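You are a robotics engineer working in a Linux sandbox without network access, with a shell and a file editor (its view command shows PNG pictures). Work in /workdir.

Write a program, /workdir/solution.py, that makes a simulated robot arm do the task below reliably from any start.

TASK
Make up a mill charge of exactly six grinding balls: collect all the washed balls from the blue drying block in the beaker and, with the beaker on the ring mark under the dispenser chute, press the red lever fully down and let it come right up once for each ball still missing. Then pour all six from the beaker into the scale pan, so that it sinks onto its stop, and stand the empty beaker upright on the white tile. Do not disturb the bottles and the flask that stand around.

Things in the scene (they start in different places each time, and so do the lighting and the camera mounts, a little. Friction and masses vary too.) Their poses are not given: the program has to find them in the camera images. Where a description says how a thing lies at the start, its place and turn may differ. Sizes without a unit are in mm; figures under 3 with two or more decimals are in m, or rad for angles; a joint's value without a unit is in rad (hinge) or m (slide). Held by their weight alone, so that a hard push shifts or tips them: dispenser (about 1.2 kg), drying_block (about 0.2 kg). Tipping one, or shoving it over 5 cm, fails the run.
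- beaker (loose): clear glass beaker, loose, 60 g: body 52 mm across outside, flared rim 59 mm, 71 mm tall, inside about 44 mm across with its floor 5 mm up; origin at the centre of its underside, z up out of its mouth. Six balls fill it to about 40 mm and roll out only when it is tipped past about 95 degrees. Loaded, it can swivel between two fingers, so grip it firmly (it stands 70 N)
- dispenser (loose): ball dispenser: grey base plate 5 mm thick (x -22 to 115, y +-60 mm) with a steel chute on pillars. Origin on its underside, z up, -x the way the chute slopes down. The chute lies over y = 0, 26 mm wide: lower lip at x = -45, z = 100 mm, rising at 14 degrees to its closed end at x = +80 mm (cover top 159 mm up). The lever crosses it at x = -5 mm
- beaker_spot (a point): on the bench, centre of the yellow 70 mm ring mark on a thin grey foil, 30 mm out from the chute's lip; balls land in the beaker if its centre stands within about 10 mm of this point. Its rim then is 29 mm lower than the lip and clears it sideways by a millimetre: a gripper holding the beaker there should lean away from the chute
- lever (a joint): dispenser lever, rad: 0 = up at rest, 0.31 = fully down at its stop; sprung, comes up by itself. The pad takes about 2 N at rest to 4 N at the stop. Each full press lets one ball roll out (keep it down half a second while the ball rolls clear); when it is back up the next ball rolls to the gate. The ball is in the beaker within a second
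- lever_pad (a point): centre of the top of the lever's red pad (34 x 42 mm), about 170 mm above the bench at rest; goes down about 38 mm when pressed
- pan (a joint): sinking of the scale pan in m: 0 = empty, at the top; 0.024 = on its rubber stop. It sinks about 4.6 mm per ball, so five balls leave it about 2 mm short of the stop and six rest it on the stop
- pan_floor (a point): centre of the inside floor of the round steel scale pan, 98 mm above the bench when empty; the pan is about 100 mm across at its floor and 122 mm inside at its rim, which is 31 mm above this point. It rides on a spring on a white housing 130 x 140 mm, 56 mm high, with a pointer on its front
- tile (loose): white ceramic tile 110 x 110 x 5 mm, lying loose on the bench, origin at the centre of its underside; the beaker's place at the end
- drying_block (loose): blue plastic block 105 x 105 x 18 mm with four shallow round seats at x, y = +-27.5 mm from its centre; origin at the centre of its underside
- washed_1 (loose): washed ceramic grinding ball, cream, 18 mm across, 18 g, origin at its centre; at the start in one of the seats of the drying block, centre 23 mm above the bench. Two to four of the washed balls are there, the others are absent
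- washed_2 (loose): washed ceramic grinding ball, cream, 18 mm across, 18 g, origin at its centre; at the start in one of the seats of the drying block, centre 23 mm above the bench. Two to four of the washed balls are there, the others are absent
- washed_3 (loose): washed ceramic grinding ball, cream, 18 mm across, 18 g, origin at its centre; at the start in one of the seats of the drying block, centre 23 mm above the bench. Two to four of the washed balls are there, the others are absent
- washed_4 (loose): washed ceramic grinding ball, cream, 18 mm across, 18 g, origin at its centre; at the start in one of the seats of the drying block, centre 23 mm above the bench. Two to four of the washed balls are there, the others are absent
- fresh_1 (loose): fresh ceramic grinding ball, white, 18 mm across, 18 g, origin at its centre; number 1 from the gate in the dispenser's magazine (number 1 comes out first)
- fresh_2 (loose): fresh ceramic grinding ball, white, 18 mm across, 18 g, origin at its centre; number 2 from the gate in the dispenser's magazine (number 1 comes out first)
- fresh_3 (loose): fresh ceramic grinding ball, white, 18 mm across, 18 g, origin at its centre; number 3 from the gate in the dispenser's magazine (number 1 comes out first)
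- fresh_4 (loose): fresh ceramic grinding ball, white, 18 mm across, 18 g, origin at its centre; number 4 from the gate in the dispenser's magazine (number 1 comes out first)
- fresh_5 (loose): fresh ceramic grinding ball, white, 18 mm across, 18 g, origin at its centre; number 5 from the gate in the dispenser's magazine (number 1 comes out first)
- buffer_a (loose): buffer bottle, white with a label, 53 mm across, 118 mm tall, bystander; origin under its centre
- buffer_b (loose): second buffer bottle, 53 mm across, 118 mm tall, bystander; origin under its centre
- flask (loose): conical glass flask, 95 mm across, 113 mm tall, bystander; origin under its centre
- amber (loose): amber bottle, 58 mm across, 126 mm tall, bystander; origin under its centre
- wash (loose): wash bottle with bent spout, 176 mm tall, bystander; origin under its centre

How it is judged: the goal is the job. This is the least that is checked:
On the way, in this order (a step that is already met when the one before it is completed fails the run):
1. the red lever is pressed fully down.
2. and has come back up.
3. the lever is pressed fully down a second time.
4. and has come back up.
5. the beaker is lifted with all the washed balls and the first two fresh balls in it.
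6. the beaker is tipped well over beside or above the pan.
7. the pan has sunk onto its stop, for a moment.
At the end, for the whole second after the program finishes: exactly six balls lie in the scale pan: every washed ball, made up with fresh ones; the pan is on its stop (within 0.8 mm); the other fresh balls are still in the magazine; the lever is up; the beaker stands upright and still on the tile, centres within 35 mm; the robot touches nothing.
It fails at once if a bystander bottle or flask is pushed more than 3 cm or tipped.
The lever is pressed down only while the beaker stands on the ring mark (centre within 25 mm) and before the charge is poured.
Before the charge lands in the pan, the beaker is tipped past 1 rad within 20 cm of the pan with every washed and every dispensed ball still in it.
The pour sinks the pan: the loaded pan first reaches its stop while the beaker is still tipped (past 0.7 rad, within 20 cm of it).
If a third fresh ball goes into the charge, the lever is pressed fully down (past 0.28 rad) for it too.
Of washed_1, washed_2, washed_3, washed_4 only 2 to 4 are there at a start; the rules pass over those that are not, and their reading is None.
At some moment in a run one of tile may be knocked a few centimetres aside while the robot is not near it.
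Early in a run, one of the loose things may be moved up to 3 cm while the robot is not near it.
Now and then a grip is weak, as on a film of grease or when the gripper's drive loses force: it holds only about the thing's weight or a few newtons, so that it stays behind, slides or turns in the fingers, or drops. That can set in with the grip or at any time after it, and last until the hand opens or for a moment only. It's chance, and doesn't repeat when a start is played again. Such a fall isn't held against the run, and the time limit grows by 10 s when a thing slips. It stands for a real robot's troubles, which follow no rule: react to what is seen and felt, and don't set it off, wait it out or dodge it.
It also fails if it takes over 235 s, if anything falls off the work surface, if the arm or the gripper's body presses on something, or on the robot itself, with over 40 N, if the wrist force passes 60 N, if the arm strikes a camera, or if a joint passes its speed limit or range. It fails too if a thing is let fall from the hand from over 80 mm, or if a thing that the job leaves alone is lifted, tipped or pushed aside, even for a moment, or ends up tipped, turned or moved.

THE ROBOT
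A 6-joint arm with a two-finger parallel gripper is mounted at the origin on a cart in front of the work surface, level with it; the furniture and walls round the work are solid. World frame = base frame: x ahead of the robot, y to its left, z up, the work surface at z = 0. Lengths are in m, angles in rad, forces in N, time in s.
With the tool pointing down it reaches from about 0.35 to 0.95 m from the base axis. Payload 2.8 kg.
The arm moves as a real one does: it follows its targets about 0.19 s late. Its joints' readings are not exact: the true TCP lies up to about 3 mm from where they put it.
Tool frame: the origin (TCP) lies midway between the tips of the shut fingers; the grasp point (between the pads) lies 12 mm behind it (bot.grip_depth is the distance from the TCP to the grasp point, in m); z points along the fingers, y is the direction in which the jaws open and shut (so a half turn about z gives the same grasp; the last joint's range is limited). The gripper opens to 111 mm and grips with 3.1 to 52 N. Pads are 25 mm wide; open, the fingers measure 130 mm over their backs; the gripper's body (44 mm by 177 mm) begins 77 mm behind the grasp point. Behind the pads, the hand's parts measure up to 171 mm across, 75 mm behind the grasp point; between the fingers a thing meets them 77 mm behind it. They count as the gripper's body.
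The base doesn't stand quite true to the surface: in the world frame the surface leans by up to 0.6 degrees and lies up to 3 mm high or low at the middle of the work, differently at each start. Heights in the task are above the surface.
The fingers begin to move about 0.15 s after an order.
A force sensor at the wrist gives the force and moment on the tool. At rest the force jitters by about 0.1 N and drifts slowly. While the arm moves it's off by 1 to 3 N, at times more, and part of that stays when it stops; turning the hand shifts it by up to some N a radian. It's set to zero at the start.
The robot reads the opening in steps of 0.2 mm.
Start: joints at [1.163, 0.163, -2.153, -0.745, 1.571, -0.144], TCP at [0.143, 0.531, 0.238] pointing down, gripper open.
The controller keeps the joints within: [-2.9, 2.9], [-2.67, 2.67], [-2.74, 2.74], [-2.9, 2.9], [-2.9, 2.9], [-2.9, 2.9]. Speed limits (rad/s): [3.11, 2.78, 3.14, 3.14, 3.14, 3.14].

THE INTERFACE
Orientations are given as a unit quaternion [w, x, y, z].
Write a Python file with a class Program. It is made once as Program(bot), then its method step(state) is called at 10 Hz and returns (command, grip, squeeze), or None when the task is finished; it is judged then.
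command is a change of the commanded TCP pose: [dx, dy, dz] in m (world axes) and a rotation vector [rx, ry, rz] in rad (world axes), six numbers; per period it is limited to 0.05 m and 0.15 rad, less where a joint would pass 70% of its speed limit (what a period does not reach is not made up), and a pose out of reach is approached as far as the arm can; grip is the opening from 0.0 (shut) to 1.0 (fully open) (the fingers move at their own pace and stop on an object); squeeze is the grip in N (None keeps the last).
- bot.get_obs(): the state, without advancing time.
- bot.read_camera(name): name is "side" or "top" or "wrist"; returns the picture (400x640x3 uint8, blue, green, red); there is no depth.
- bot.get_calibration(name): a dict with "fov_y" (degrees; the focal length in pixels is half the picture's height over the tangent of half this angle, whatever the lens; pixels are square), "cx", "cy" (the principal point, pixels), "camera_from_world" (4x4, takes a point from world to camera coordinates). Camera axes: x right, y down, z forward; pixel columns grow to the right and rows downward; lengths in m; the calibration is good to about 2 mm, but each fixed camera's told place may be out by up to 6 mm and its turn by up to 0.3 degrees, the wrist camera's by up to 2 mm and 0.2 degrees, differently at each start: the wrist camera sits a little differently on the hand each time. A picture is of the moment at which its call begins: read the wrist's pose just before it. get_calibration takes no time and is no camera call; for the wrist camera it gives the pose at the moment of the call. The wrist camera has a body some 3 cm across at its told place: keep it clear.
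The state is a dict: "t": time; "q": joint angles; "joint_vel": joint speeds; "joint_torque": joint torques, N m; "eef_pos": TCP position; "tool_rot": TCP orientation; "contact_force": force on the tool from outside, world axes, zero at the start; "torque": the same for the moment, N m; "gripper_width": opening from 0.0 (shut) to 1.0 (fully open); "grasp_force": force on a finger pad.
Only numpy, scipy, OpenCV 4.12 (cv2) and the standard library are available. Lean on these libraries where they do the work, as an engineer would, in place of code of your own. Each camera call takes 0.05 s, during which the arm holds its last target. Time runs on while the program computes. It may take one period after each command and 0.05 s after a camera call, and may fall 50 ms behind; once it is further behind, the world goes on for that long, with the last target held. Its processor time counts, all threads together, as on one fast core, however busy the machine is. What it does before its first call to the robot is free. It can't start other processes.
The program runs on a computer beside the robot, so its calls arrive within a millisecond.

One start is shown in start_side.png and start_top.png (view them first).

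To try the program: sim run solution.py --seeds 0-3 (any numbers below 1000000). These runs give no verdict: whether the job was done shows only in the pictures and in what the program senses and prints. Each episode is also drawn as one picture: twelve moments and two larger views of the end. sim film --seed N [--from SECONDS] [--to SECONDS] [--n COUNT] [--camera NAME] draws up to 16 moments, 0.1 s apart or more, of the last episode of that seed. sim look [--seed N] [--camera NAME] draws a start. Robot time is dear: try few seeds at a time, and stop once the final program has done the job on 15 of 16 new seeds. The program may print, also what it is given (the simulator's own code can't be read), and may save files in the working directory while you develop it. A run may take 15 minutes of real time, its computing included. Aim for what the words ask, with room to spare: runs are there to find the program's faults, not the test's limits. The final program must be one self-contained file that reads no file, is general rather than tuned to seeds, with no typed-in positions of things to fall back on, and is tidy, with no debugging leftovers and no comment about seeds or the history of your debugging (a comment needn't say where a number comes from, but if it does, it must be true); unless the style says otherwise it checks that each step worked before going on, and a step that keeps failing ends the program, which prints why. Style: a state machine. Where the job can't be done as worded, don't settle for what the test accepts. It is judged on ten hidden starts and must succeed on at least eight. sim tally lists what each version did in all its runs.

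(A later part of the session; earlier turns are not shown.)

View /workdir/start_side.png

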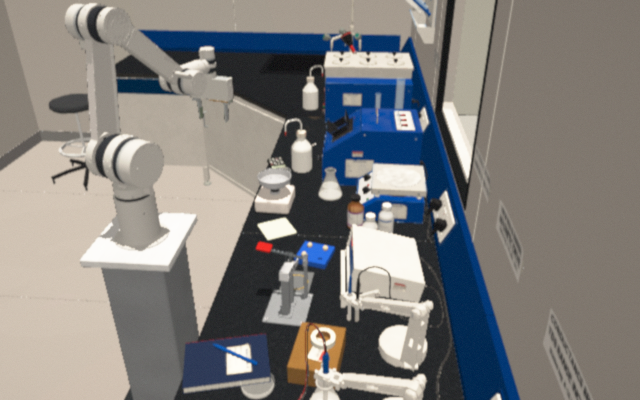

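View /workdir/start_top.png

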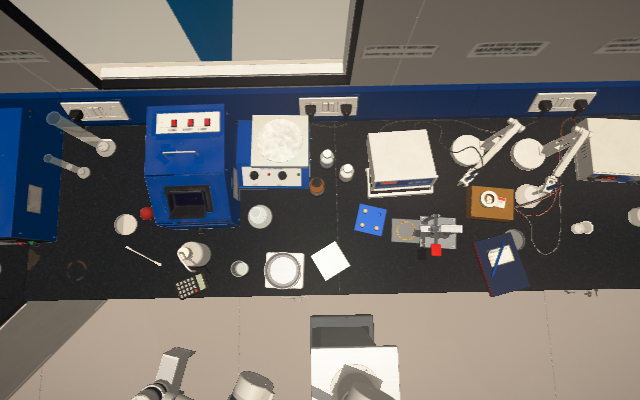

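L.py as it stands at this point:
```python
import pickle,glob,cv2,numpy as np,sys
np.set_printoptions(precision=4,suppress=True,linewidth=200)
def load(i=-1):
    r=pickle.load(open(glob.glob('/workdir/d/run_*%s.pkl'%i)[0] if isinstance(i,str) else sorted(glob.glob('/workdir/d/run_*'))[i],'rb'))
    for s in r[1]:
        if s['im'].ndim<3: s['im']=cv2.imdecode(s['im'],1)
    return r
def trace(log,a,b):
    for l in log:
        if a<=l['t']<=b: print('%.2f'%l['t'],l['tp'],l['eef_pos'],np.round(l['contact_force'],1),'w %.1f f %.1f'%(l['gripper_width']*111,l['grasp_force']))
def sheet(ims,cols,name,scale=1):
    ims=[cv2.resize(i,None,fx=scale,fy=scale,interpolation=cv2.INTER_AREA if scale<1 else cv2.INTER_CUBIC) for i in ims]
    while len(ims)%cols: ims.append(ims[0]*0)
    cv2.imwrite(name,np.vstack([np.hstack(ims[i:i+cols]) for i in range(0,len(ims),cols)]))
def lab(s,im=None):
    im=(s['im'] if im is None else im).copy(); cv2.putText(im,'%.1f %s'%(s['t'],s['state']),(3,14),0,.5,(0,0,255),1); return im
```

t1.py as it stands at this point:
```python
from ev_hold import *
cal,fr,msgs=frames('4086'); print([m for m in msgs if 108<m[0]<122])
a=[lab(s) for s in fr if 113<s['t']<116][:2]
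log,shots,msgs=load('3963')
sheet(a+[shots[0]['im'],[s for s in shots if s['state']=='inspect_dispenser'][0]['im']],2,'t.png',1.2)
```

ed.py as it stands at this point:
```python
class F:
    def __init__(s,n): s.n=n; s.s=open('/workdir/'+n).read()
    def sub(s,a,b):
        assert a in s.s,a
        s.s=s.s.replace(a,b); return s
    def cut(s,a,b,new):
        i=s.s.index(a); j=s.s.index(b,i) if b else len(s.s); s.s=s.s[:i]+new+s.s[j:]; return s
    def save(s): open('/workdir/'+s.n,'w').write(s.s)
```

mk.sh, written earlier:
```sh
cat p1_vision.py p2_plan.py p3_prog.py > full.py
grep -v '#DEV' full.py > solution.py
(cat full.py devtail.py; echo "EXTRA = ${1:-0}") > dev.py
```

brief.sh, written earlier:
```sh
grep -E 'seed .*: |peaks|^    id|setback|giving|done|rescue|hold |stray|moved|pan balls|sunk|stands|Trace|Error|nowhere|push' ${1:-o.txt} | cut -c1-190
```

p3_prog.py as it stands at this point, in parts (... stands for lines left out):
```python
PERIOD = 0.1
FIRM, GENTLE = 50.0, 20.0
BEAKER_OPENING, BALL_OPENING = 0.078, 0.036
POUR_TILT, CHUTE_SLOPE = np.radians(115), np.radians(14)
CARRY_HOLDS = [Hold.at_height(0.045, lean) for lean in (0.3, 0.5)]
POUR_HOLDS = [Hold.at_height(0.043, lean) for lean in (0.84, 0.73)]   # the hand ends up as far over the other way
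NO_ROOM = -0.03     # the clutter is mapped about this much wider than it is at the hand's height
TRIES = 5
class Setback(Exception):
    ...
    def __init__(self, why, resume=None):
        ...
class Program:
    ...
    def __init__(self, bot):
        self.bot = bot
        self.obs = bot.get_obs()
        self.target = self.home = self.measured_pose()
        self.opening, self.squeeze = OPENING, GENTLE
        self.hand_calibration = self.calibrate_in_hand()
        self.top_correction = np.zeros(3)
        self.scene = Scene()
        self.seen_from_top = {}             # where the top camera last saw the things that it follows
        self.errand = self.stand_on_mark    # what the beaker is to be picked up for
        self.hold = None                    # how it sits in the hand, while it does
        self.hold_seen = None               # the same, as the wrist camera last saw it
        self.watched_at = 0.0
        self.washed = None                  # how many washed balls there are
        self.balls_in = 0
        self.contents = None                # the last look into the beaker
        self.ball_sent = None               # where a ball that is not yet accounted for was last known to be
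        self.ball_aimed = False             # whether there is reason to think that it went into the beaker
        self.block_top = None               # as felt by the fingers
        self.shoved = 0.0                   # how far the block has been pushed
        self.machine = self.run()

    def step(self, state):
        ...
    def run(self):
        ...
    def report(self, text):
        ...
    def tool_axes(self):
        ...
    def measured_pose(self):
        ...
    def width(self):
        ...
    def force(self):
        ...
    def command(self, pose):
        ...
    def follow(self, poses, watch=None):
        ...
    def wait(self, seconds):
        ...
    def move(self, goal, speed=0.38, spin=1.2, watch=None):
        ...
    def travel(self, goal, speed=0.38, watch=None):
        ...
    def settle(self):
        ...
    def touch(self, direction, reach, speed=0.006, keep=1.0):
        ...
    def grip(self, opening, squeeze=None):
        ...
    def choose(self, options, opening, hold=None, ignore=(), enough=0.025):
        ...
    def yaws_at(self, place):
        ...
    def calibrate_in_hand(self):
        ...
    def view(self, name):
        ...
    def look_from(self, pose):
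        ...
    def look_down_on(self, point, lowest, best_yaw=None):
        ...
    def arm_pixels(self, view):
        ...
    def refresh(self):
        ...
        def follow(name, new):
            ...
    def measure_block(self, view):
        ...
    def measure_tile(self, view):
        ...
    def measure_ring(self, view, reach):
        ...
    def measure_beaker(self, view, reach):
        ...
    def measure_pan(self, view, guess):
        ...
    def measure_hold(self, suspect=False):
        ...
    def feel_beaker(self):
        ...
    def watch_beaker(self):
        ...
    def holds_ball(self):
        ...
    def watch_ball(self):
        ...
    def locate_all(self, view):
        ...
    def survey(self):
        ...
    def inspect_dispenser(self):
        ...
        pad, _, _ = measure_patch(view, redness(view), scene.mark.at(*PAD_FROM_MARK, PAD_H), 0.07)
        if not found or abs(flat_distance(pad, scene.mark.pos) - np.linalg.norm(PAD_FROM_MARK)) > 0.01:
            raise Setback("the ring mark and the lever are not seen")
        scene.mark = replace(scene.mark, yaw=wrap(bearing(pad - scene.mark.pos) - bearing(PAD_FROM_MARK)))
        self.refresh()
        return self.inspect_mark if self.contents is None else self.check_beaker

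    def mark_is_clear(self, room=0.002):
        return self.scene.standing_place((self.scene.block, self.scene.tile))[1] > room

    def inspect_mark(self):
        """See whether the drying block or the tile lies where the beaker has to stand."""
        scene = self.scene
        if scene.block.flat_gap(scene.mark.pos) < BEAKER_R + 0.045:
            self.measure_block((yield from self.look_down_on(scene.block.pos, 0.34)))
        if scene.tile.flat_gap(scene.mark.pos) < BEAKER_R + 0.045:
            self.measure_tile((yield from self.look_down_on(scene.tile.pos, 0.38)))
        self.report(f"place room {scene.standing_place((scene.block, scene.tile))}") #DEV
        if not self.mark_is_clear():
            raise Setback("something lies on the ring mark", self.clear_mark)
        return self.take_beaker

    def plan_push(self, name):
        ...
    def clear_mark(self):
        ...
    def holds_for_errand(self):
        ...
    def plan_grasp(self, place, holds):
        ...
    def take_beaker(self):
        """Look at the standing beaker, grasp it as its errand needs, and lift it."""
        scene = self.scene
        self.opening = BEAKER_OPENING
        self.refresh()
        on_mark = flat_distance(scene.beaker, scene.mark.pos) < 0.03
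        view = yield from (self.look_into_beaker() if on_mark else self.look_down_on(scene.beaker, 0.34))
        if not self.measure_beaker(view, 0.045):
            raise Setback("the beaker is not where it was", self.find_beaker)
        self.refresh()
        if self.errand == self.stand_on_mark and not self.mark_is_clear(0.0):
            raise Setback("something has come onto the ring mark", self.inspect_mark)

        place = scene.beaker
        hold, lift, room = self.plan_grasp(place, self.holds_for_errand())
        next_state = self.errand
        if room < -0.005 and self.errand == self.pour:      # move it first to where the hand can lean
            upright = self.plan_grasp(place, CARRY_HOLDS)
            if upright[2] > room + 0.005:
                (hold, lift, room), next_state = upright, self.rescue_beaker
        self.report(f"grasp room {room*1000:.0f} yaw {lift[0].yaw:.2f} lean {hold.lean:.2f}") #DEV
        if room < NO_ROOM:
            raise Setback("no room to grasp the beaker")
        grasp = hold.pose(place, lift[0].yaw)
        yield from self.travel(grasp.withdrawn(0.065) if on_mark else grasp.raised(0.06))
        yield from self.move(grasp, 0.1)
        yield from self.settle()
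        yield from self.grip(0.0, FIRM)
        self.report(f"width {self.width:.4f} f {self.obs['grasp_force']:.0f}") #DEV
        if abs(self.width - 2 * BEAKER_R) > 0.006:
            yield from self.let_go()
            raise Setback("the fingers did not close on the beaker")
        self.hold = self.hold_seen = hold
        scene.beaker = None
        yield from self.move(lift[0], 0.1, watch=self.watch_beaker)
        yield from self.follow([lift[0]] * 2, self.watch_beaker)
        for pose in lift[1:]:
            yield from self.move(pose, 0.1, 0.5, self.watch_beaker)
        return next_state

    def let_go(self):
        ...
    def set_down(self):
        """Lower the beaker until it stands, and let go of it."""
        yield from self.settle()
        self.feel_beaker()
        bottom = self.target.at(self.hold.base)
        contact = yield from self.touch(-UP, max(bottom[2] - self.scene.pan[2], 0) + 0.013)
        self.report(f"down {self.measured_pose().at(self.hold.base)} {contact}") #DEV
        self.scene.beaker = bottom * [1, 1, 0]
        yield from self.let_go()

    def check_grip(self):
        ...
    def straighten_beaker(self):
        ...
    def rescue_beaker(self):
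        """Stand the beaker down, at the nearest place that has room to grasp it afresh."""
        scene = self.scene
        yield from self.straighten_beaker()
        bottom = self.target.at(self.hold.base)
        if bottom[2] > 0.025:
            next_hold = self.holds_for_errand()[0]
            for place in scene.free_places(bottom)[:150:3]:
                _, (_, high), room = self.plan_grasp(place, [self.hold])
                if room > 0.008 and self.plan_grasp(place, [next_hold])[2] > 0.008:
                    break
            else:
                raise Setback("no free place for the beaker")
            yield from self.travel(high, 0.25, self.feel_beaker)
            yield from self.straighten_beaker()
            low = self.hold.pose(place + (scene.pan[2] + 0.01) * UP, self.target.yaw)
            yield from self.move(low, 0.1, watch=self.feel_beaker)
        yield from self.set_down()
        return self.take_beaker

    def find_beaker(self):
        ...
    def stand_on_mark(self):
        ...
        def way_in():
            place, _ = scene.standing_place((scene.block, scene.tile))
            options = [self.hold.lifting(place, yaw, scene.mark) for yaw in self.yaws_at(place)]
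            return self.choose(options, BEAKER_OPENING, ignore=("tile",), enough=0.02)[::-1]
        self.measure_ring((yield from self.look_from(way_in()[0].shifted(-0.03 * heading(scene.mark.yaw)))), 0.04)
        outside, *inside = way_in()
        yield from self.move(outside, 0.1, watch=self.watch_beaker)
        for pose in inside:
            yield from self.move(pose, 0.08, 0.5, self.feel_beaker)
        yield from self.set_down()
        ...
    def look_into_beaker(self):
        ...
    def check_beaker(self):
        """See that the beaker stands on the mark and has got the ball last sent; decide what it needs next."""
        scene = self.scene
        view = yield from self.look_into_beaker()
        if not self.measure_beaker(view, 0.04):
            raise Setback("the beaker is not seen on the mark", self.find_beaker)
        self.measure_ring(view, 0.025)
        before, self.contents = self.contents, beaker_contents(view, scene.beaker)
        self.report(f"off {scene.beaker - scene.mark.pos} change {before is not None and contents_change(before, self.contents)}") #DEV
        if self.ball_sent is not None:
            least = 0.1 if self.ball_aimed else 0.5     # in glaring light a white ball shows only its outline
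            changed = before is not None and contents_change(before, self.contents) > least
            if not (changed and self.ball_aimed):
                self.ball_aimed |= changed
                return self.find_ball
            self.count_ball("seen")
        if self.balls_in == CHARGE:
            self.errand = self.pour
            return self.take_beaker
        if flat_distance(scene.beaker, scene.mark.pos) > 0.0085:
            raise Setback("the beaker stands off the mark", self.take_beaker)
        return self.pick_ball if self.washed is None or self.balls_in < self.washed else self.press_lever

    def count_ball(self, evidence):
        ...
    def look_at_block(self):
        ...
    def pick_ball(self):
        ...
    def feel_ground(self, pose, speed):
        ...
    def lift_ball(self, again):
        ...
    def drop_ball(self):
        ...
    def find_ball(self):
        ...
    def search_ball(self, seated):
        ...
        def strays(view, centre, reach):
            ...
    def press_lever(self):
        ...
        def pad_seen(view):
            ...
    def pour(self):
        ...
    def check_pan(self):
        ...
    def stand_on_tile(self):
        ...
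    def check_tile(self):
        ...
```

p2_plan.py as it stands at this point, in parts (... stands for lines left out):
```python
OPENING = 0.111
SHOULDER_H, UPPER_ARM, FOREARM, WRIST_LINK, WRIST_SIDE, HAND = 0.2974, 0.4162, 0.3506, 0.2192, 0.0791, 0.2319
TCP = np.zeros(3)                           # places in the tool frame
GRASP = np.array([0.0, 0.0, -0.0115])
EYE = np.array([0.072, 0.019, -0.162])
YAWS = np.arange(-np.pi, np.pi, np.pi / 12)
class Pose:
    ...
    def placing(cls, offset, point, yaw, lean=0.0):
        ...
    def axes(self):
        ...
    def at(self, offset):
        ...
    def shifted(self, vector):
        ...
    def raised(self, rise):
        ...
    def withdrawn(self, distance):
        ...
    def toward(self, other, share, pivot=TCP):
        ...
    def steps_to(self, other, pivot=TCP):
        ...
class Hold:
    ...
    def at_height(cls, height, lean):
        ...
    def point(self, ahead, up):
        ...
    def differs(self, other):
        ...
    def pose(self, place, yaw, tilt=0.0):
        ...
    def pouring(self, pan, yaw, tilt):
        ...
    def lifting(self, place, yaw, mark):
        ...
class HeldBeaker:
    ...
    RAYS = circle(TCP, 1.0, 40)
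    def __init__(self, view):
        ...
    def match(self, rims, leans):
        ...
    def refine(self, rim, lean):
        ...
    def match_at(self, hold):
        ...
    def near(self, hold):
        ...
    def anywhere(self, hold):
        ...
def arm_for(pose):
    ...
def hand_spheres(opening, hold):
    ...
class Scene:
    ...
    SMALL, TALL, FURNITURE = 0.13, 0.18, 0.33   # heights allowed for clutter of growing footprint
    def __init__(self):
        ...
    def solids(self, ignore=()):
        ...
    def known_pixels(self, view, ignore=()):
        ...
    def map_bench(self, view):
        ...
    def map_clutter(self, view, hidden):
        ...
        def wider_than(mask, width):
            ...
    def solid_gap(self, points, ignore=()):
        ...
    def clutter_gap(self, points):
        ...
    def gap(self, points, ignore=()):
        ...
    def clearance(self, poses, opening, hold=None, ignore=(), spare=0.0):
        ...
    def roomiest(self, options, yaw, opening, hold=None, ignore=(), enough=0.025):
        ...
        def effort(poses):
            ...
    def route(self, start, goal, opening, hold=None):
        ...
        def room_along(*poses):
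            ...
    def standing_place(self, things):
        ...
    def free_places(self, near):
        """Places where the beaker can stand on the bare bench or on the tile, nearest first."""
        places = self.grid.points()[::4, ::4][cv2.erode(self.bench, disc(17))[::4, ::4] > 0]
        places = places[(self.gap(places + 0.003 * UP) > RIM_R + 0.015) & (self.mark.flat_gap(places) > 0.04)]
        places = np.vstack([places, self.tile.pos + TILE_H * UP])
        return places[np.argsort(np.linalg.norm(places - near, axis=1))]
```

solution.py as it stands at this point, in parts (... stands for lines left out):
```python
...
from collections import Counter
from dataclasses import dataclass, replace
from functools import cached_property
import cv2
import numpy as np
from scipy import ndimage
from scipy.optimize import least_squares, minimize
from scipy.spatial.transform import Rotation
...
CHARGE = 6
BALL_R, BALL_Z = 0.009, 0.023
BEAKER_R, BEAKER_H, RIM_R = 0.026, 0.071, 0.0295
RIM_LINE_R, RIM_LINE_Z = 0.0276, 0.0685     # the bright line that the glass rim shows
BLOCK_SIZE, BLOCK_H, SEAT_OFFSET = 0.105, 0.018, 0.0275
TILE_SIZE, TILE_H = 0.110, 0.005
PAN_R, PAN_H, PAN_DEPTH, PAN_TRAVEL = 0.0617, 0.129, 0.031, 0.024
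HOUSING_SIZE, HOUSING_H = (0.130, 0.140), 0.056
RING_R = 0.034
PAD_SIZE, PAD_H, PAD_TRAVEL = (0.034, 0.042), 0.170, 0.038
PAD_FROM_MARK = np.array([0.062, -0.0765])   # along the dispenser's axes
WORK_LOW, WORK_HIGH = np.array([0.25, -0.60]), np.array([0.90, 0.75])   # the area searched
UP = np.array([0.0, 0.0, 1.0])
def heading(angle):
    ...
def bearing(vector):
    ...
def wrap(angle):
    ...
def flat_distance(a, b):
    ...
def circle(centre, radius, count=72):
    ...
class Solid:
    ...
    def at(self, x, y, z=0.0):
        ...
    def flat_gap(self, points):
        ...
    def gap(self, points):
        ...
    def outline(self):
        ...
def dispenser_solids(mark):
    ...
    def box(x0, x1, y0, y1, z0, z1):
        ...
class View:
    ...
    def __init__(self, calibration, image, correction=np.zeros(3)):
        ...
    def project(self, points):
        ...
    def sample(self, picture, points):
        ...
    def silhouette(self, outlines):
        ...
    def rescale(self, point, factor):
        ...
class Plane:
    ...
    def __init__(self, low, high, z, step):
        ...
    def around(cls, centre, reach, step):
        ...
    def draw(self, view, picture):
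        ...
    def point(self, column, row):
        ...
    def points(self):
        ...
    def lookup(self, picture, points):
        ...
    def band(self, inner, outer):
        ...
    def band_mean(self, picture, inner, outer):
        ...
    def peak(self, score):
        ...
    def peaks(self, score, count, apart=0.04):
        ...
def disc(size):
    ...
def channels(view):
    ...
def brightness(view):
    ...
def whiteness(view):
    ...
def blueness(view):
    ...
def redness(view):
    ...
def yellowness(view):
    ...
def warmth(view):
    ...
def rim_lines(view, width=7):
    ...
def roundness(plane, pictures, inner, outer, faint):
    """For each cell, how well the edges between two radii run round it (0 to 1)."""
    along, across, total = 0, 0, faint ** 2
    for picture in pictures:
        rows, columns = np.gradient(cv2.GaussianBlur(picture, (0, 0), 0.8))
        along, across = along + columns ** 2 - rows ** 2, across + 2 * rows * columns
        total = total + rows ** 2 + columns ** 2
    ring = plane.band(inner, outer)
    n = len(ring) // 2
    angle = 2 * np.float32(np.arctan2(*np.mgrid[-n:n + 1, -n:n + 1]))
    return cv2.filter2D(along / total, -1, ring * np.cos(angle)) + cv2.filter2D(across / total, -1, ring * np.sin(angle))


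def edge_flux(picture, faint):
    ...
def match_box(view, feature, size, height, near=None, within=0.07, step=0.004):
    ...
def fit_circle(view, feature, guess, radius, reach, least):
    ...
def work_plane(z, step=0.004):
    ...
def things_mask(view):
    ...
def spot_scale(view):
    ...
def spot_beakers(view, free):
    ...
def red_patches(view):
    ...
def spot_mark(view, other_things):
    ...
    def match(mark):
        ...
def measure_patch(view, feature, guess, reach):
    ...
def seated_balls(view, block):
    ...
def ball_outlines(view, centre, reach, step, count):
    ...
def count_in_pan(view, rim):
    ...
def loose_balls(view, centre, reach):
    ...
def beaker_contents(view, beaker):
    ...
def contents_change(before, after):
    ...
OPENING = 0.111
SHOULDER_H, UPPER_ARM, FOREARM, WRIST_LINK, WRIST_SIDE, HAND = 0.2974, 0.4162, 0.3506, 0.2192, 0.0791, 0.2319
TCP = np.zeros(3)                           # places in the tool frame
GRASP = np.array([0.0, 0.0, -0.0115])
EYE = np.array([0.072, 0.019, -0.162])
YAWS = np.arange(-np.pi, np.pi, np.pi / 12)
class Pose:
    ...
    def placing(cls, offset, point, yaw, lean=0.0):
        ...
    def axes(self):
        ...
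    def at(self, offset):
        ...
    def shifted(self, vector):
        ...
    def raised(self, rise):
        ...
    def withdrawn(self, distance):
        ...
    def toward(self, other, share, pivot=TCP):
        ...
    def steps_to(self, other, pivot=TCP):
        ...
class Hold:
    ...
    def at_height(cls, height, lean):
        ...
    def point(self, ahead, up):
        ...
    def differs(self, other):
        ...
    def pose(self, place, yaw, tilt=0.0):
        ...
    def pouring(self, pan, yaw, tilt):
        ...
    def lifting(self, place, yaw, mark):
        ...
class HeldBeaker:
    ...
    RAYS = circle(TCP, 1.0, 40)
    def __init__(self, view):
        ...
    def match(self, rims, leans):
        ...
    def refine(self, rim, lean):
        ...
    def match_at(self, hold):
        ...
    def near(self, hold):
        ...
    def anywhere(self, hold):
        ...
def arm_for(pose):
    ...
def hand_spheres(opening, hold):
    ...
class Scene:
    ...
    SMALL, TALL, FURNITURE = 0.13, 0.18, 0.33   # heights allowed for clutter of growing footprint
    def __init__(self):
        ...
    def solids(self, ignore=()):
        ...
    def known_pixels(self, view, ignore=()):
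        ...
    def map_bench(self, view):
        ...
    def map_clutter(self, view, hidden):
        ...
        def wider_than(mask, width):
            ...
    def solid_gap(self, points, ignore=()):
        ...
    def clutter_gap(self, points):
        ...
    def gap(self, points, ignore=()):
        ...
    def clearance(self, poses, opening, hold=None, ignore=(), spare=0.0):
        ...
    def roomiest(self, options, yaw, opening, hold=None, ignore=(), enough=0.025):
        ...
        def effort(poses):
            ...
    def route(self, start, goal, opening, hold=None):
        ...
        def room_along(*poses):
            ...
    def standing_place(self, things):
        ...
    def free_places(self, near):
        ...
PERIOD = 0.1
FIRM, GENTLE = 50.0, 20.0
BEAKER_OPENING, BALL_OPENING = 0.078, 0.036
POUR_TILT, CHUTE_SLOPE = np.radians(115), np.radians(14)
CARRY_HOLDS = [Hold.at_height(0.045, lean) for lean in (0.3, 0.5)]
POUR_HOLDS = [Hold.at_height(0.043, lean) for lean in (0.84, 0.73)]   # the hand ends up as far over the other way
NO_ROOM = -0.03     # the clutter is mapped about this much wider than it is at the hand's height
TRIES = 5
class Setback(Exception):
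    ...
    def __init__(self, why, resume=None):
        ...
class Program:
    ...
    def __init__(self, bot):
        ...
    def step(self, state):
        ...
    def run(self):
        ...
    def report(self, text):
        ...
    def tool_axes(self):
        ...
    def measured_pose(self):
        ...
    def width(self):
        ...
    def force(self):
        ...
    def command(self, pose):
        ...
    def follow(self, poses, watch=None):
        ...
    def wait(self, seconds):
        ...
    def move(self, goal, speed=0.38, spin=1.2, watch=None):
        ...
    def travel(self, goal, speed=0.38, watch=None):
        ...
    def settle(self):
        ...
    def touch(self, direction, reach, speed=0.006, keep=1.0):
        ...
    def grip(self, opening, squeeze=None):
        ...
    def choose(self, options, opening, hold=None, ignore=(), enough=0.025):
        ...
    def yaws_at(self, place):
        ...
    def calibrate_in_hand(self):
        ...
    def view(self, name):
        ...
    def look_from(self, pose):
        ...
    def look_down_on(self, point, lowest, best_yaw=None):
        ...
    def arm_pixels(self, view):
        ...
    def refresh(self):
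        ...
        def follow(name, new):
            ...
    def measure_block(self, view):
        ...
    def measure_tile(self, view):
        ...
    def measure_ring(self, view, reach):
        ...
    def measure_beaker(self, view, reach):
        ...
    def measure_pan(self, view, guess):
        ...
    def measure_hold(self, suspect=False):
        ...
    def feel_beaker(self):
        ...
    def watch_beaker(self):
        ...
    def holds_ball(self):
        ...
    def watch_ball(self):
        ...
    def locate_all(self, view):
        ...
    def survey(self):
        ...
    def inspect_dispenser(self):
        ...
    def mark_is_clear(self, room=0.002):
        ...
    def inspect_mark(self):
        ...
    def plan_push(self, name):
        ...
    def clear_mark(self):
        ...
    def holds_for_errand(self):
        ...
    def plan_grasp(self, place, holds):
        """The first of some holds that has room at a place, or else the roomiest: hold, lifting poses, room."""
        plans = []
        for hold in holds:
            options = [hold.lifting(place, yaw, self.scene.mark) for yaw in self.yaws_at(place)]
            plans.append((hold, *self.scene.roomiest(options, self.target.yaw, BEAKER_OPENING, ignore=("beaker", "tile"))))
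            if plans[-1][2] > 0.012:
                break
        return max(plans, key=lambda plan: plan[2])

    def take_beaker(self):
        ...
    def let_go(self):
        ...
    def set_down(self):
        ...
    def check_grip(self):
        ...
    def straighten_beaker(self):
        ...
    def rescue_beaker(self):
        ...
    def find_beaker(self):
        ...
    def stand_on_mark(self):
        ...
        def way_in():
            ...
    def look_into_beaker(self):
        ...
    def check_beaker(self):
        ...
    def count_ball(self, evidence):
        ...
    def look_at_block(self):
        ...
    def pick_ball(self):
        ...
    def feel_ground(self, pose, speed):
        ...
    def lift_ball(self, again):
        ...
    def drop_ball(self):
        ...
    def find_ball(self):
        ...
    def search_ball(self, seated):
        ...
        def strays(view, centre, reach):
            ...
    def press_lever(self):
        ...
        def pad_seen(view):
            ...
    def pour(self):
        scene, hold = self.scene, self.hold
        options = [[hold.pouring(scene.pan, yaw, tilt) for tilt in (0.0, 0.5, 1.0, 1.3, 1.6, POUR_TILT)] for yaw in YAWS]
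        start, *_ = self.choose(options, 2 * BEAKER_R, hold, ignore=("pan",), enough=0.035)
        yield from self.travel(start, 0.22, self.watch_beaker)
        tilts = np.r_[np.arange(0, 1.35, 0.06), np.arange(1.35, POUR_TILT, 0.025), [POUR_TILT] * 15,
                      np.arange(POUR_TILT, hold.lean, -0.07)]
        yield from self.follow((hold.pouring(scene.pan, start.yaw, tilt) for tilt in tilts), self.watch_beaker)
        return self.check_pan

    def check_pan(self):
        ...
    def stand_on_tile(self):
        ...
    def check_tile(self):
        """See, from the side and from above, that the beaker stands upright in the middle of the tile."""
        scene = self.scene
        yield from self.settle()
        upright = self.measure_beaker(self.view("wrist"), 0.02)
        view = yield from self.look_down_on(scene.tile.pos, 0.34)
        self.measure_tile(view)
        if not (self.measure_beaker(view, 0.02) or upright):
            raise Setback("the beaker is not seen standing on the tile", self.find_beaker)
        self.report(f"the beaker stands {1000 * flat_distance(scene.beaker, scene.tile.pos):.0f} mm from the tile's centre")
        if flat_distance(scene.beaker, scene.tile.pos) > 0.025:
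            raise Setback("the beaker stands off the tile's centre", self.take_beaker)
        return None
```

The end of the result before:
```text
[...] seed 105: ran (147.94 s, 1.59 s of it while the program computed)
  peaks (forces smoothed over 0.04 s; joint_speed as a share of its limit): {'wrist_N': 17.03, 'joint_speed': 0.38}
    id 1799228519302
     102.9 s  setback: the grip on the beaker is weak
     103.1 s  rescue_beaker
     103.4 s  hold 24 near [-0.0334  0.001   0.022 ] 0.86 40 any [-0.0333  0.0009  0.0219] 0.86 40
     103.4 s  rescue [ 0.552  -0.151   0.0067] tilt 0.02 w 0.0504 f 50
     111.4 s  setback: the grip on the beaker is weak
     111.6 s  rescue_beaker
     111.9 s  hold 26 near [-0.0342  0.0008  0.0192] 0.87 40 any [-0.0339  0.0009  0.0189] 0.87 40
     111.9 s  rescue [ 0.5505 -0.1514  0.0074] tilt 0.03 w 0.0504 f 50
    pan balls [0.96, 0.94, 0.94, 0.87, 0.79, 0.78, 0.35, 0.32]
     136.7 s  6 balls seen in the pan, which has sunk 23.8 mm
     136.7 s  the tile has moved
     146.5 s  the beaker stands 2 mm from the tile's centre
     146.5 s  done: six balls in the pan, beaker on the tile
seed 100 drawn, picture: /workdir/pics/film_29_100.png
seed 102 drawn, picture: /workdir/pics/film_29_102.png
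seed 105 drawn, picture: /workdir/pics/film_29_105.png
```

```bash
cd /workdir && cat > t1.py <<'E'
from L import *
log,shots,msgs=load('9232')
for m in msgs:
    if m[0]<75: print('%.1f'%m[0],m[1][:150])
ims=[lab(s) for s in shots if s['cam']=='wrist' and (s['state'] in ('check_beaker','inspect_mark') or s['state']=='stand_on_mark' and 41<s['t']<47)]
sheet(ims[:12],4,'t.png',0.75)
E
python t1.py
```

View /workdir/t.png

```text
0.0 survey
3.9 pan [0.4784 0.3001 0.1262] 0.89
3.9 inspect_dispenser
7.0 ring [ 0.5789 -0.1201 -0.0021] 0.78
7.0 inspect_mark
8.3 tile [ 0.502 -0.08   0.   ] 0.86
8.3 place room (array([ 0.5839, -0.1201, -0.0021]), np.float64(0.0028073656424723765))
8.3 take_beaker
11.2 beaker [0.3851 0.4587 0.0681] 1.00
11.2 grasp room 26 yaw 0.52 lean 0.30
15.7 width 0.0531 f 50
16.8 stand_on_mark
16.8 room 18 yaw -1.34 lean 0.30
19.1 setback: the grip on the beaker is weak
19.1 check_grip
19.3 rescue_beaker
19.6 hold 34 near [-0.0197 -0.0014  0.0313] 0.37 34 any [-0.0196 -0.0015  0.0314] 0.37 34
19.6 rescue [0.4491 0.2863 0.1479] tilt 0.07 w 0.0544 f 16
23.2 hold 37 near [-0.02   -0.0014  0.0316] 0.37 38 any [-0.0207 -0.0014  0.0316] 0.38 38
23.2 rescue [0.49  0.184 0.045] tilt 0.00 w 0.0544 f 16
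27.7 down [ 0.4907  0.1846 -0.0079] [0.4922 0.1916 0.0276]
29.0 take_beaker
30.5 beaker [0.4927 0.1819 0.066 ] 1.00
30.5 grasp room 30 yaw 1.57 lean 0.30
33.3 width 0.0528 f 50
34.4 stand_on_mark
34.4 room 18 yaw -1.34 lean 0.30
38.8 ring [ 0.5787 -0.1188 -0.0023] 0.78
38.8 room 18 yaw -1.34 lean 0.30
43.7 down [ 0.585  -0.1188 -0.0013] [ 0.5851 -0.1219  0.0307]
45.0 check_beaker
46.2 beaker [ 0.5873 -0.1201  0.0657] 1.00
46.2 ring [ 0.5788 -0.1188 -0.0023] 0.78
46.2 off [ 0.0085 -0.0013 -0.0005] change False
46.2 setback: the beaker stands off the mark
46.2 take_beaker
46.7 beaker [ 0.5873 -0.1202  0.0657] 1.00
46.7 grasp room 18 yaw -1.49 lean 0.30
49.5 width 0.0531 f 50
51.6 stand_on_mark
51.6 room 18 yaw -1.49 lean 0.30
52.4 ring [ 0.5787 -0.119  -0.0024] 0.78
52.4 room 18 yaw -1.49 lean 0.30
57.1 down [ 0.5848 -0.1189 -0.0004] [ 0.5846 -0.1222  0.0318]
58.4 check_beaker
59.6 beaker [ 0.587  -0.1191  0.0657] 1.00
59.6 ring [ 0.5788 -0.1188 -0.0021] 0.78
59.6 off [ 0.0082 -0.0003 -0.0007] change False
59.6 pick_ball
61.3 block [0.6742 0.0326 0.018 ] [0.1041 0.1039]
61.3 balls [array([ 0.6883, -0.0032,  0.0203]), array([0.6382, 0.0182, 0.0203]), array([0.7099, 0.0468, 0.0203]), array([0.6593, 0.068 , 0.0203])]
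61.3 room 23 yaw -0.79 lean 0.00
64.9 ground [0.6386 0.0187 0.015 ] [0.6382 0.0182 0.0203]
65.8 width 0.0166 f 20
66.8 drop_ball
66.8 room 16 yaw -1.64 lean 0.20
70.7 check_beaker
72.2 beaker [ 0.5999 -0.1191  0.0656] 1.00
72.2 ring [ 0.5788 -0.1188 -0.0024] 0.72
72.2 off [ 0.0211 -0.0002 -0.0006] change 1.5876196792376722
72.2 ball 1 is in the beaker (seen)
72.2 setback: the beaker stands off the mark
72.2 take_beaker
72.8 beaker [ 0.5999 -0.119   0.0656] 1.00
72.8 grasp room 14 yaw -1.34 lean 0.30
```

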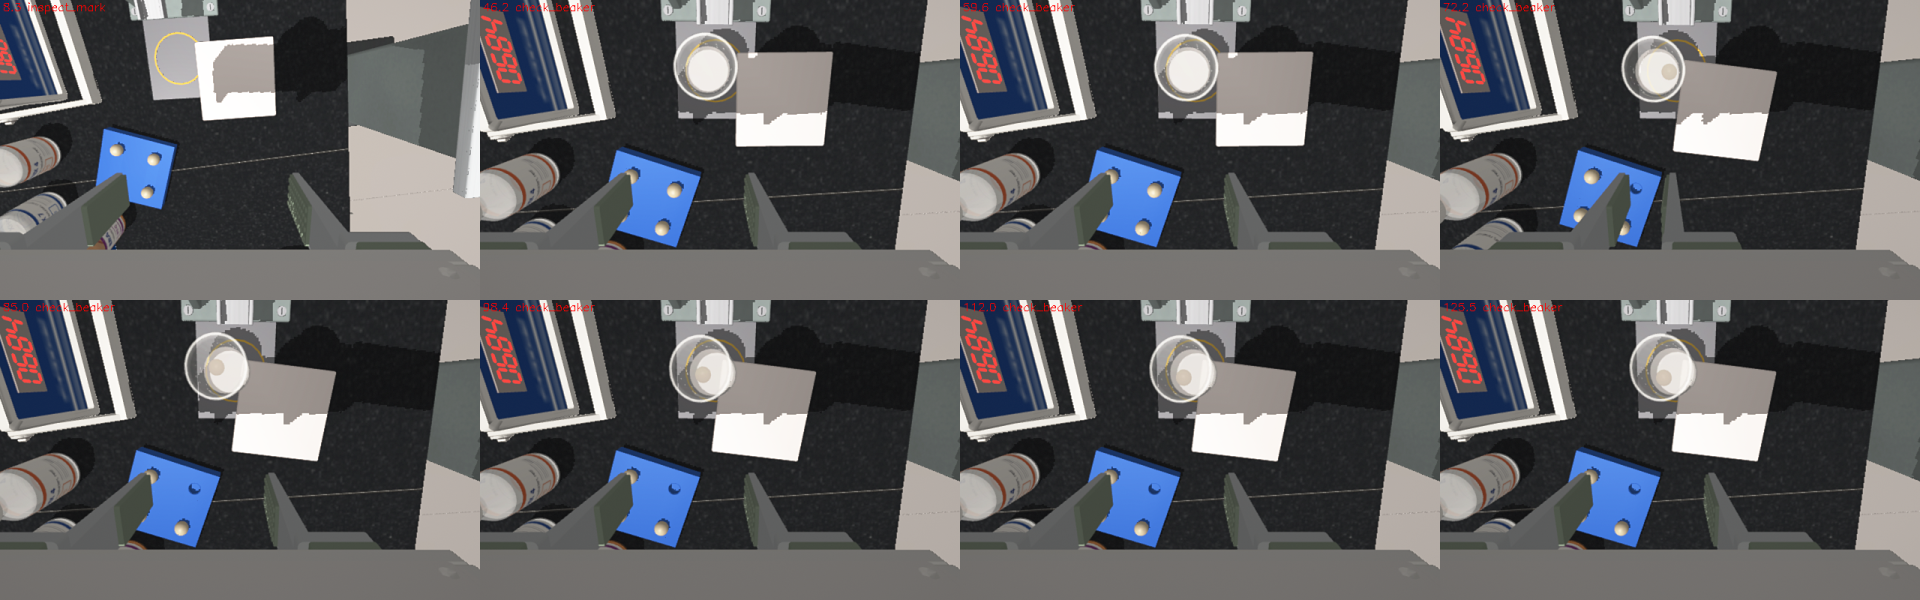

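```bash
cd /workdir && python - <<'E'
from ed import F
F('p3_prog.py').sub('''    def mark_is_clear(self, room=0.002):
        return self.scene.standing_place((self.scene.block, self.scene.tile))[1] > room
''','''    def mark_is_clear(self, room=0.002):
        return self.scene.standing_place((self.scene.block, self.scene.tile))[1] > room

    def beaker_by_mark(self):
        return flat_distance(self.scene.beaker, self.scene.mark.pos) < 0.08
''').sub("< BEAKER_R + 0.045:","< BEAKER_R + 0.06:").sub('''        if not self.mark_is_clear():
            raise''','''        if not self.mark_is_clear() and not self.beaker_by_mark():
            raise''').sub('''        if self.errand == self.stand_on_mark and not self.mark_is_clear(0.0):
            raise Setback("something has come onto the ring mark", self.inspect_mark)
''','''        next_state = self.errand
        if self.errand == self.stand_on_mark and self.beaker_by_mark() and not self.mark_is_clear():
            next_state = self.rescue_beaker     # stand it aside, so that the mark can be cleared
        elif self.errand == self.stand_on_mark and not self.mark_is_clear(0.0):
            raise Setback("something has come onto the ring mark", self.inspect_mark)
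''').sub('''holds_for_errand())
        next_state = self.errand
''','''holds_for_errand())
''').sub('''        scene.beaker = None
        yield from self.move(lift[0]''','''        scene.beaker = self.contents = None
        yield from self.move(lift[0]''').sub('''            place, _ = scene.standing_place((scene.block, scene.tile))
            options''','''            self.aimed_at, _ = scene.standing_place((scene.block, scene.tile))
            place = self.aimed_at - self.placing_error
            options''').sub('''        yield from self.set_down()
        self.contents = None
''','''        yield from self.set_down()
''').sub('''        if self.ball_sent is not None:
            least''','''        if before is None and flat_distance(scene.beaker, self.aimed_at) < 0.005:
            self.placing_error = self.placing_error + (scene.beaker - self.aimed_at) * [1, 1, 0]
        if self.ball_sent is not None:
            least''').sub('"the beaker stands off the mark", self.take_beaker','"the beaker stands off the mark", self.inspect_mark').sub('''        self.watched_at = 0.0
''','''        self.watched_at = 0.0
        self.aimed_at = None                # where on the mark the beaker was meant to stand
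        self.placing_error = np.zeros(3)    # how far from there it has been seen to land
''').save()
F('p2_plan.py').sub('self.mark.flat_gap(places) > 0.04','self.mark.flat_gap(places) > 0.07').sub('''        places = places[(self.gap(places + 0.003 * UP) > RIM_R + 0.015) & (self.mark.flat_gap(places) > 0.07)]
        places = np.vstack([places, self.tile.pos + TILE_H * UP])
''','''        places = np.vstack([places[self.gap(places + 0.003 * UP) > RIM_R + 0.015], self.tile.pos + TILE_H * UP])
        places = places[self.mark.flat_gap(places) > 0.07]
''').sub('on the bare bench or on the tile, nearest','on the bare bench or on the tile, away from the mark, nearest').save()
E
sh mk.sh; sim run dev.py --seeds 102,101,62 > o.txt 2>&1; sh brief.sh
```

```text
seed 102: ran (186.13 s, 1.98 s of it while the program computed)
  peaks (forces smoothed over 0.04 s; joint_speed as a share of its limit): {'wrist_N': 16.69, 'joint_speed': 0.42}
    id 1799228818765
      59.5 s  setback: the beaker stands off the mark
      67.0 s  rescue_beaker
      67.3 s  hold 34 near [-0.0178 -0.0018  0.033 ] 0.37 34 any [-0.0183 -0.0019  0.0334] 0.37 34
      67.3 s  rescue [ 0.6006 -0.075   0.0446] tilt 0.04 w 0.0528 f 50
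      68.5 s  hold 39 near [-0.0162 -0.0018  0.0333] 0.34 39 any [-0.016  -0.0018  0.0332] 0.34 39
      68.5 s  rescue [0.57  0.04  0.045] tilt 0.00 w 0.0528 f 50
      74.6 s  setback: something has come onto the ring mark
      75.9 s  setback: something lies on the ring mark
      75.9 s  push [(np.float64(-0.008), np.float64(-1.7415926535897925), 0.55, array([0.17  , 0.9854, 0.    ]), np.float64(0.038000000000000006)), (np.float64(0.011), np.float64(-1.74159265
    pan balls [0.97, 0.92, 0.89, 0.86, 0.75, 0.74, 0.35, 0.31]
     173.8 s  6 balls seen in the pan, which has sunk 23.9 mm
     184.7 s  the beaker stands 3 mm from the tile's centre
     184.7 s  done: six balls in the pan, beaker on the tile
seed 101: ran (130.07 s, 1.62 s of it while the program computed)
  peaks (forces smoothed over 0.04 s; joint_speed as a share of its limit): {'wrist_N': 14.69, 'joint_speed': 0.35}
    id 1799228818959
    pan balls [0.96, 0.94, 0.92, 0.83, 0.8, 0.74, 0.28, 0.27]
     118.6 s  6 balls seen in the pan, which has sunk 24.1 mm
     118.6 s  the tile has moved
     128.6 s  the beaker stands 0 mm from the tile's centre
     128.6 s  done: six balls in the pan, beaker on the tile
seed 62: ran (145.28 s, 1.58 s of it while the program computed)
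  peaks (forces smoothed over 0.04 s; joint_speed as a share of its limit): {'wrist_N': 14.43, 'joint_speed': 0.41}
    id 1799228818985
       8.2 s  setback: something lies on the ring mark
       8.2 s  push [(np.float64(-0.029), np.float64(-1.776917538315978), 0.4, array([0.2047, 0.9788, 0.    ]), np.float64(0.017))]
    pan balls [0.96, 0.95, 0.91, 0.88, 0.88, 0.86, 0.39, 0.32]
     133.7 s  6 balls seen in the pan, which has sunk 23.8 mm
     133.7 s  the tile has moved
     143.8 s  the beaker stands 3 mm from the tile's centre
     143.8 s  done: six balls in the pan, beaker on the tile
seed 62 drawn, picture: /workdir/pics/film_32_62.png
seed 101 drawn, picture: /workdir/pics/film_32_101.png
seed 102 drawn, picture: /workdir/pics/film_32_102.png
```

View /workdir/pics/film_32_102.png

```bash
cd /workdir && python -m pyflakes solution.py 2>&1 | head; awk 'length>120{print FILENAME": "FNR": "length}' solution.py; grep -n 'seed\|DEV' solution.py; grep -n "contact\b" solution.py
```

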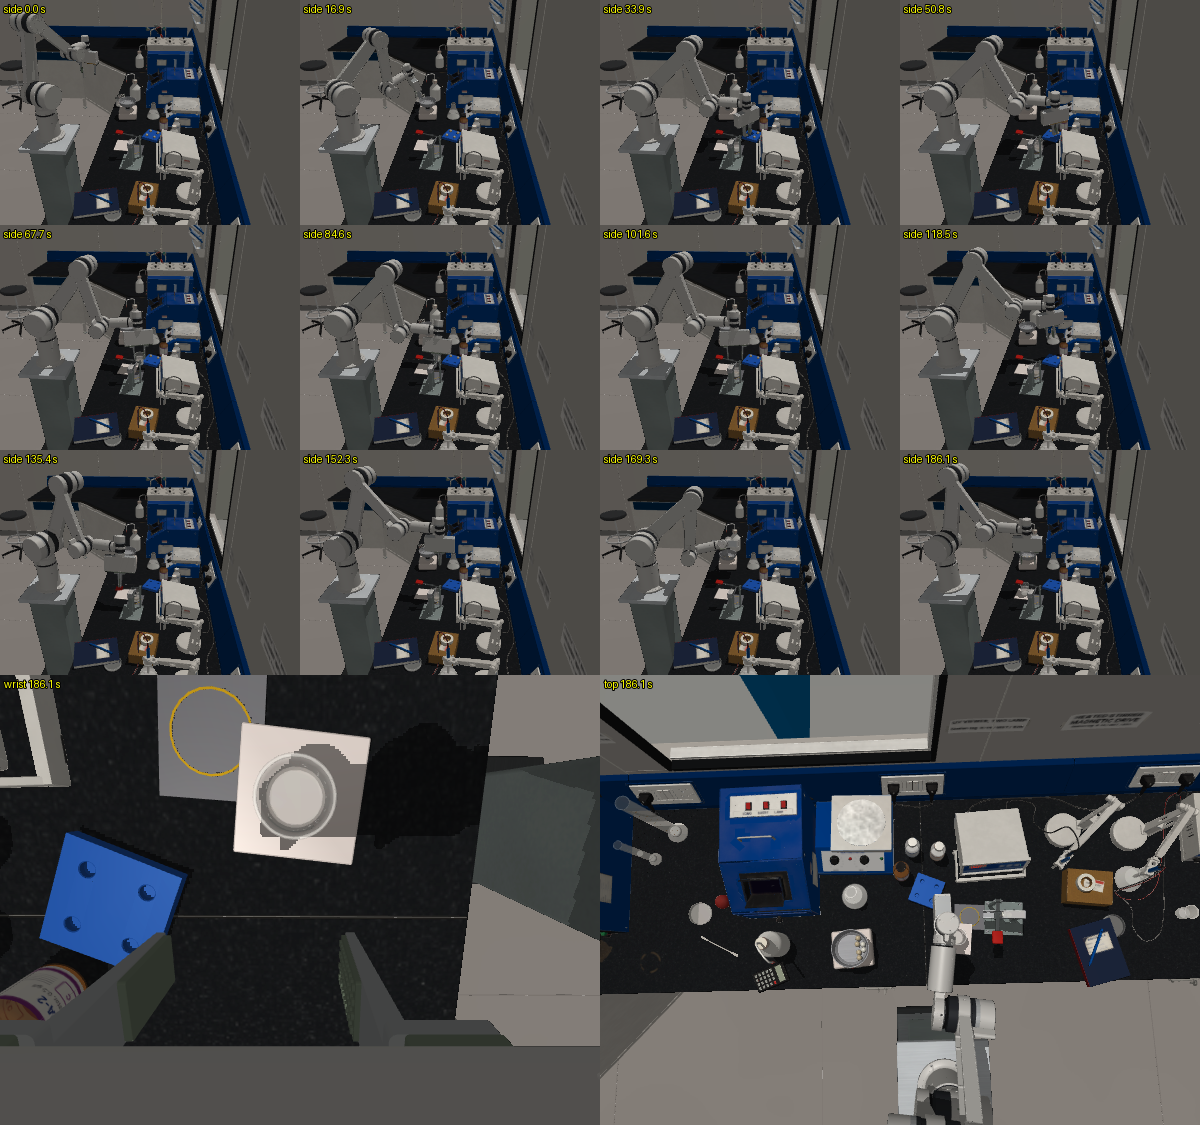

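```text
solution.py:1185:9: local variable 'contact' is assigned to but never used
solution.py: 231: 121
solution.py: 1127: 123
solution.py: 1450: 121
solution.py: 1499: 124
787:        """One pose per period, backing off from an unexpected contact; watch may raise a Setback."""
837:        contact = np.array(self.obs["eef_pos"])
838:        touching = start.shifted((contact - start.pos) @ direction * direction)
844:        return contact
1185:        contact = yield from self.touch(-UP, max(bottom[2] - self.scene.pan[2], 0) + 0.013)
1330:        contact = yield from self.touch(-UP, 0.022, speed)
1331:        if contact is None:
1333:        return contact[2]
```

```bash
cd /workdir && for n in 231 1127 1450 1499; do sed -n ${n}p solution.py; done; python - <<'E'
from ed import F
F('p1_vision.py').sub('''    return cv2.filter2D(along / total, -1, ring * np.cos(angle)) + cv2.filter2D(across / total, -1, ring * np.sin(angle))
''','''    return (cv2.filter2D(along / total, -1, ring * np.cos(angle))
            + cv2.filter2D(across / total, -1, ring * np.sin(angle)))
''').save()
F('p3_prog.py').sub('''        contact = yield from self.touch(-UP, max(bottom''','''        yield from self.touch(-UP, max(bottom''').sub('{self.measured_pose().at(self.hold.base)} {contact}','{self.measured_pose().at(self.hold.base)}').sub('''            plans.append((hold, *self.scene.roomiest(options, self.target.yaw, BEAKER_OPENING, ignore=("beaker", "tile"))))
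            if plans[-1][2] > 0.012:''','''            lift, room = self.scene.roomiest(options, self.target.yaw, BEAKER_OPENING, ignore=("beaker", "tile"))
            plans.append((hold, lift, room))
            if room > 0.012:''').sub('''        options = [[hold.pouring(scene.pan, yaw, tilt) for tilt in (0.0, 0.5, 1.0, 1.3, 1.6, POUR_TILT)] for yaw in YAWS]
''','''        options = [[hold.pouring(scene.pan, yaw, tilt) for tilt in (0.0, 0.5, 1.0, 1.3, 1.6, POUR_TILT)]
                   for yaw in YAWS]
''').sub('''        self.report(f"the beaker stands {1000 * flat_distance(scene.beaker, scene.tile.pos):.0f} mm from the tile's centre")
        if flat_distance(scene.beaker, scene.tile.pos) > 0.025:''','''        off_centre = flat_distance(scene.beaker, scene.tile.pos)
        self.report(f"the beaker stands {1000 * off_centre:.0f} mm from the tile's centre")
        if off_centre > 0.025:''').save()
E
sh mk.sh; python -m pyflakes solution.py; awk 'length>120' solution.py; python mock2.py 3 66; sim run solution.py --seeds 2000-2003 > f1.txt 2>&1; grep -vE '^ +[0-9.]+ s  [a-z_]+$' f1.txt | grep -v 'is in the beaker (seen)' | cut -c1-170
```

```text
    return cv2.filter2D(along / total, -1, ring * np.cos(angle)) + cv2.filter2D(across / total, -1, ring * np.sin(angle))
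            plans.append((hold, *self.scene.roomiest(options, self.target.yaw, BEAKER_OPENING, ignore=("beaker", "tile"))))
        options = [[hold.pouring(scene.pan, yaw, tilt) for tilt in (0.0, 0.5, 1.0, 1.3, 1.6, POUR_TILT)] for yaw in YAWS]
        self.report(f"the beaker stands {1000 * flat_distance(scene.beaker, scene.tile.pos):.0f} mm from the tile's centre")
3  121.4 s  done: six balls in the pan, beaker on the tile cpu 0.61 {} [] 
66  135.2 s  done: six balls in the pan, beaker on the tile cpu 0.62 {} ['setback: something lies on the ring mark'] shove 0.035
seed 2000: ran (135.22 s, 1.67 s of it while the program computed)
  peaks (forces smoothed over 0.04 s; joint_speed as a share of its limit): {'wrist_N': 14.9, 'joint_speed': 0.33}
  printed:
      28.1 s  the tile has moved
      44.2 s  setback: the drying block is not seen whole
     124.5 s  6 balls seen in the pan, which has sunk 24.3 mm
     133.8 s  the beaker stands 3 mm from the tile's centre
     133.8 s  done: six balls in the pan, beaker on the tile
seed 2001: ran (147.34 s, 1.49 s of it while the program computed)
  peaks (forces smoothed over 0.04 s; joint_speed as a share of its limit): {'wrist_N': 18.74, 'joint_speed': 0.6}
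  printed:
      14.6 s  setback: the beaker has moved in the fingers
     136.0 s  6 balls seen in the pan, which has sunk 24.0 mm
     146.0 s  the beaker stands 4 mm from the tile's centre
     146.0 s  done: six balls in the pan, beaker on the tile
seed 2002: ran (218.27 s, 1.82 s of it while the program computed)
  peaks (forces smoothed over 0.04 s; joint_speed as a share of its limit): {'wrist_N': 15.94, 'joint_speed': 0.4}
  printed:
       8.3 s  setback: something lies on the ring mark
     141.8 s  6 balls seen in the pan, which has sunk 24.0 mm
     152.3 s  setback: the beaker is not seen standing on the tile
     166.8 s  setback: no standing beaker is found
     178.9 s  setback: the fingers did not close on the beaker
     188.4 s  setback: the fingers did not close on the beaker
     198.0 s  setback: the fingers did not close on the beaker
     207.5 s  setback: the fingers did not close on the beaker
     217.0 s  giving up after 5 tries: the fingers did not close on the beaker
seed 2003: ran (142.09 s, 1.69 s of it while the program computed)
  peaks (forces smoothed over 0.04 s; joint_speed as a share of its limit): {'wrist_N': 18.39, 'joint_speed': 0.54}
  printed:
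     127.0 s  6 balls seen in the pan, which has sunk 23.8 mm
     140.7 s  the beaker stands 8 mm from the tile's centre
     140.7 s  done: six balls in the pan, beaker on the tile
seed 2000 drawn, picture: /workdir/pics/film_36_2000.png
seed 2001 drawn, picture: /workdir/pics/film_36_2001.png
seed 2002 drawn, picture: /workdir/pics/film_36_2002.png
seed 2003 drawn, picture: /workdir/pics/film_36_2003.png
4 run
```

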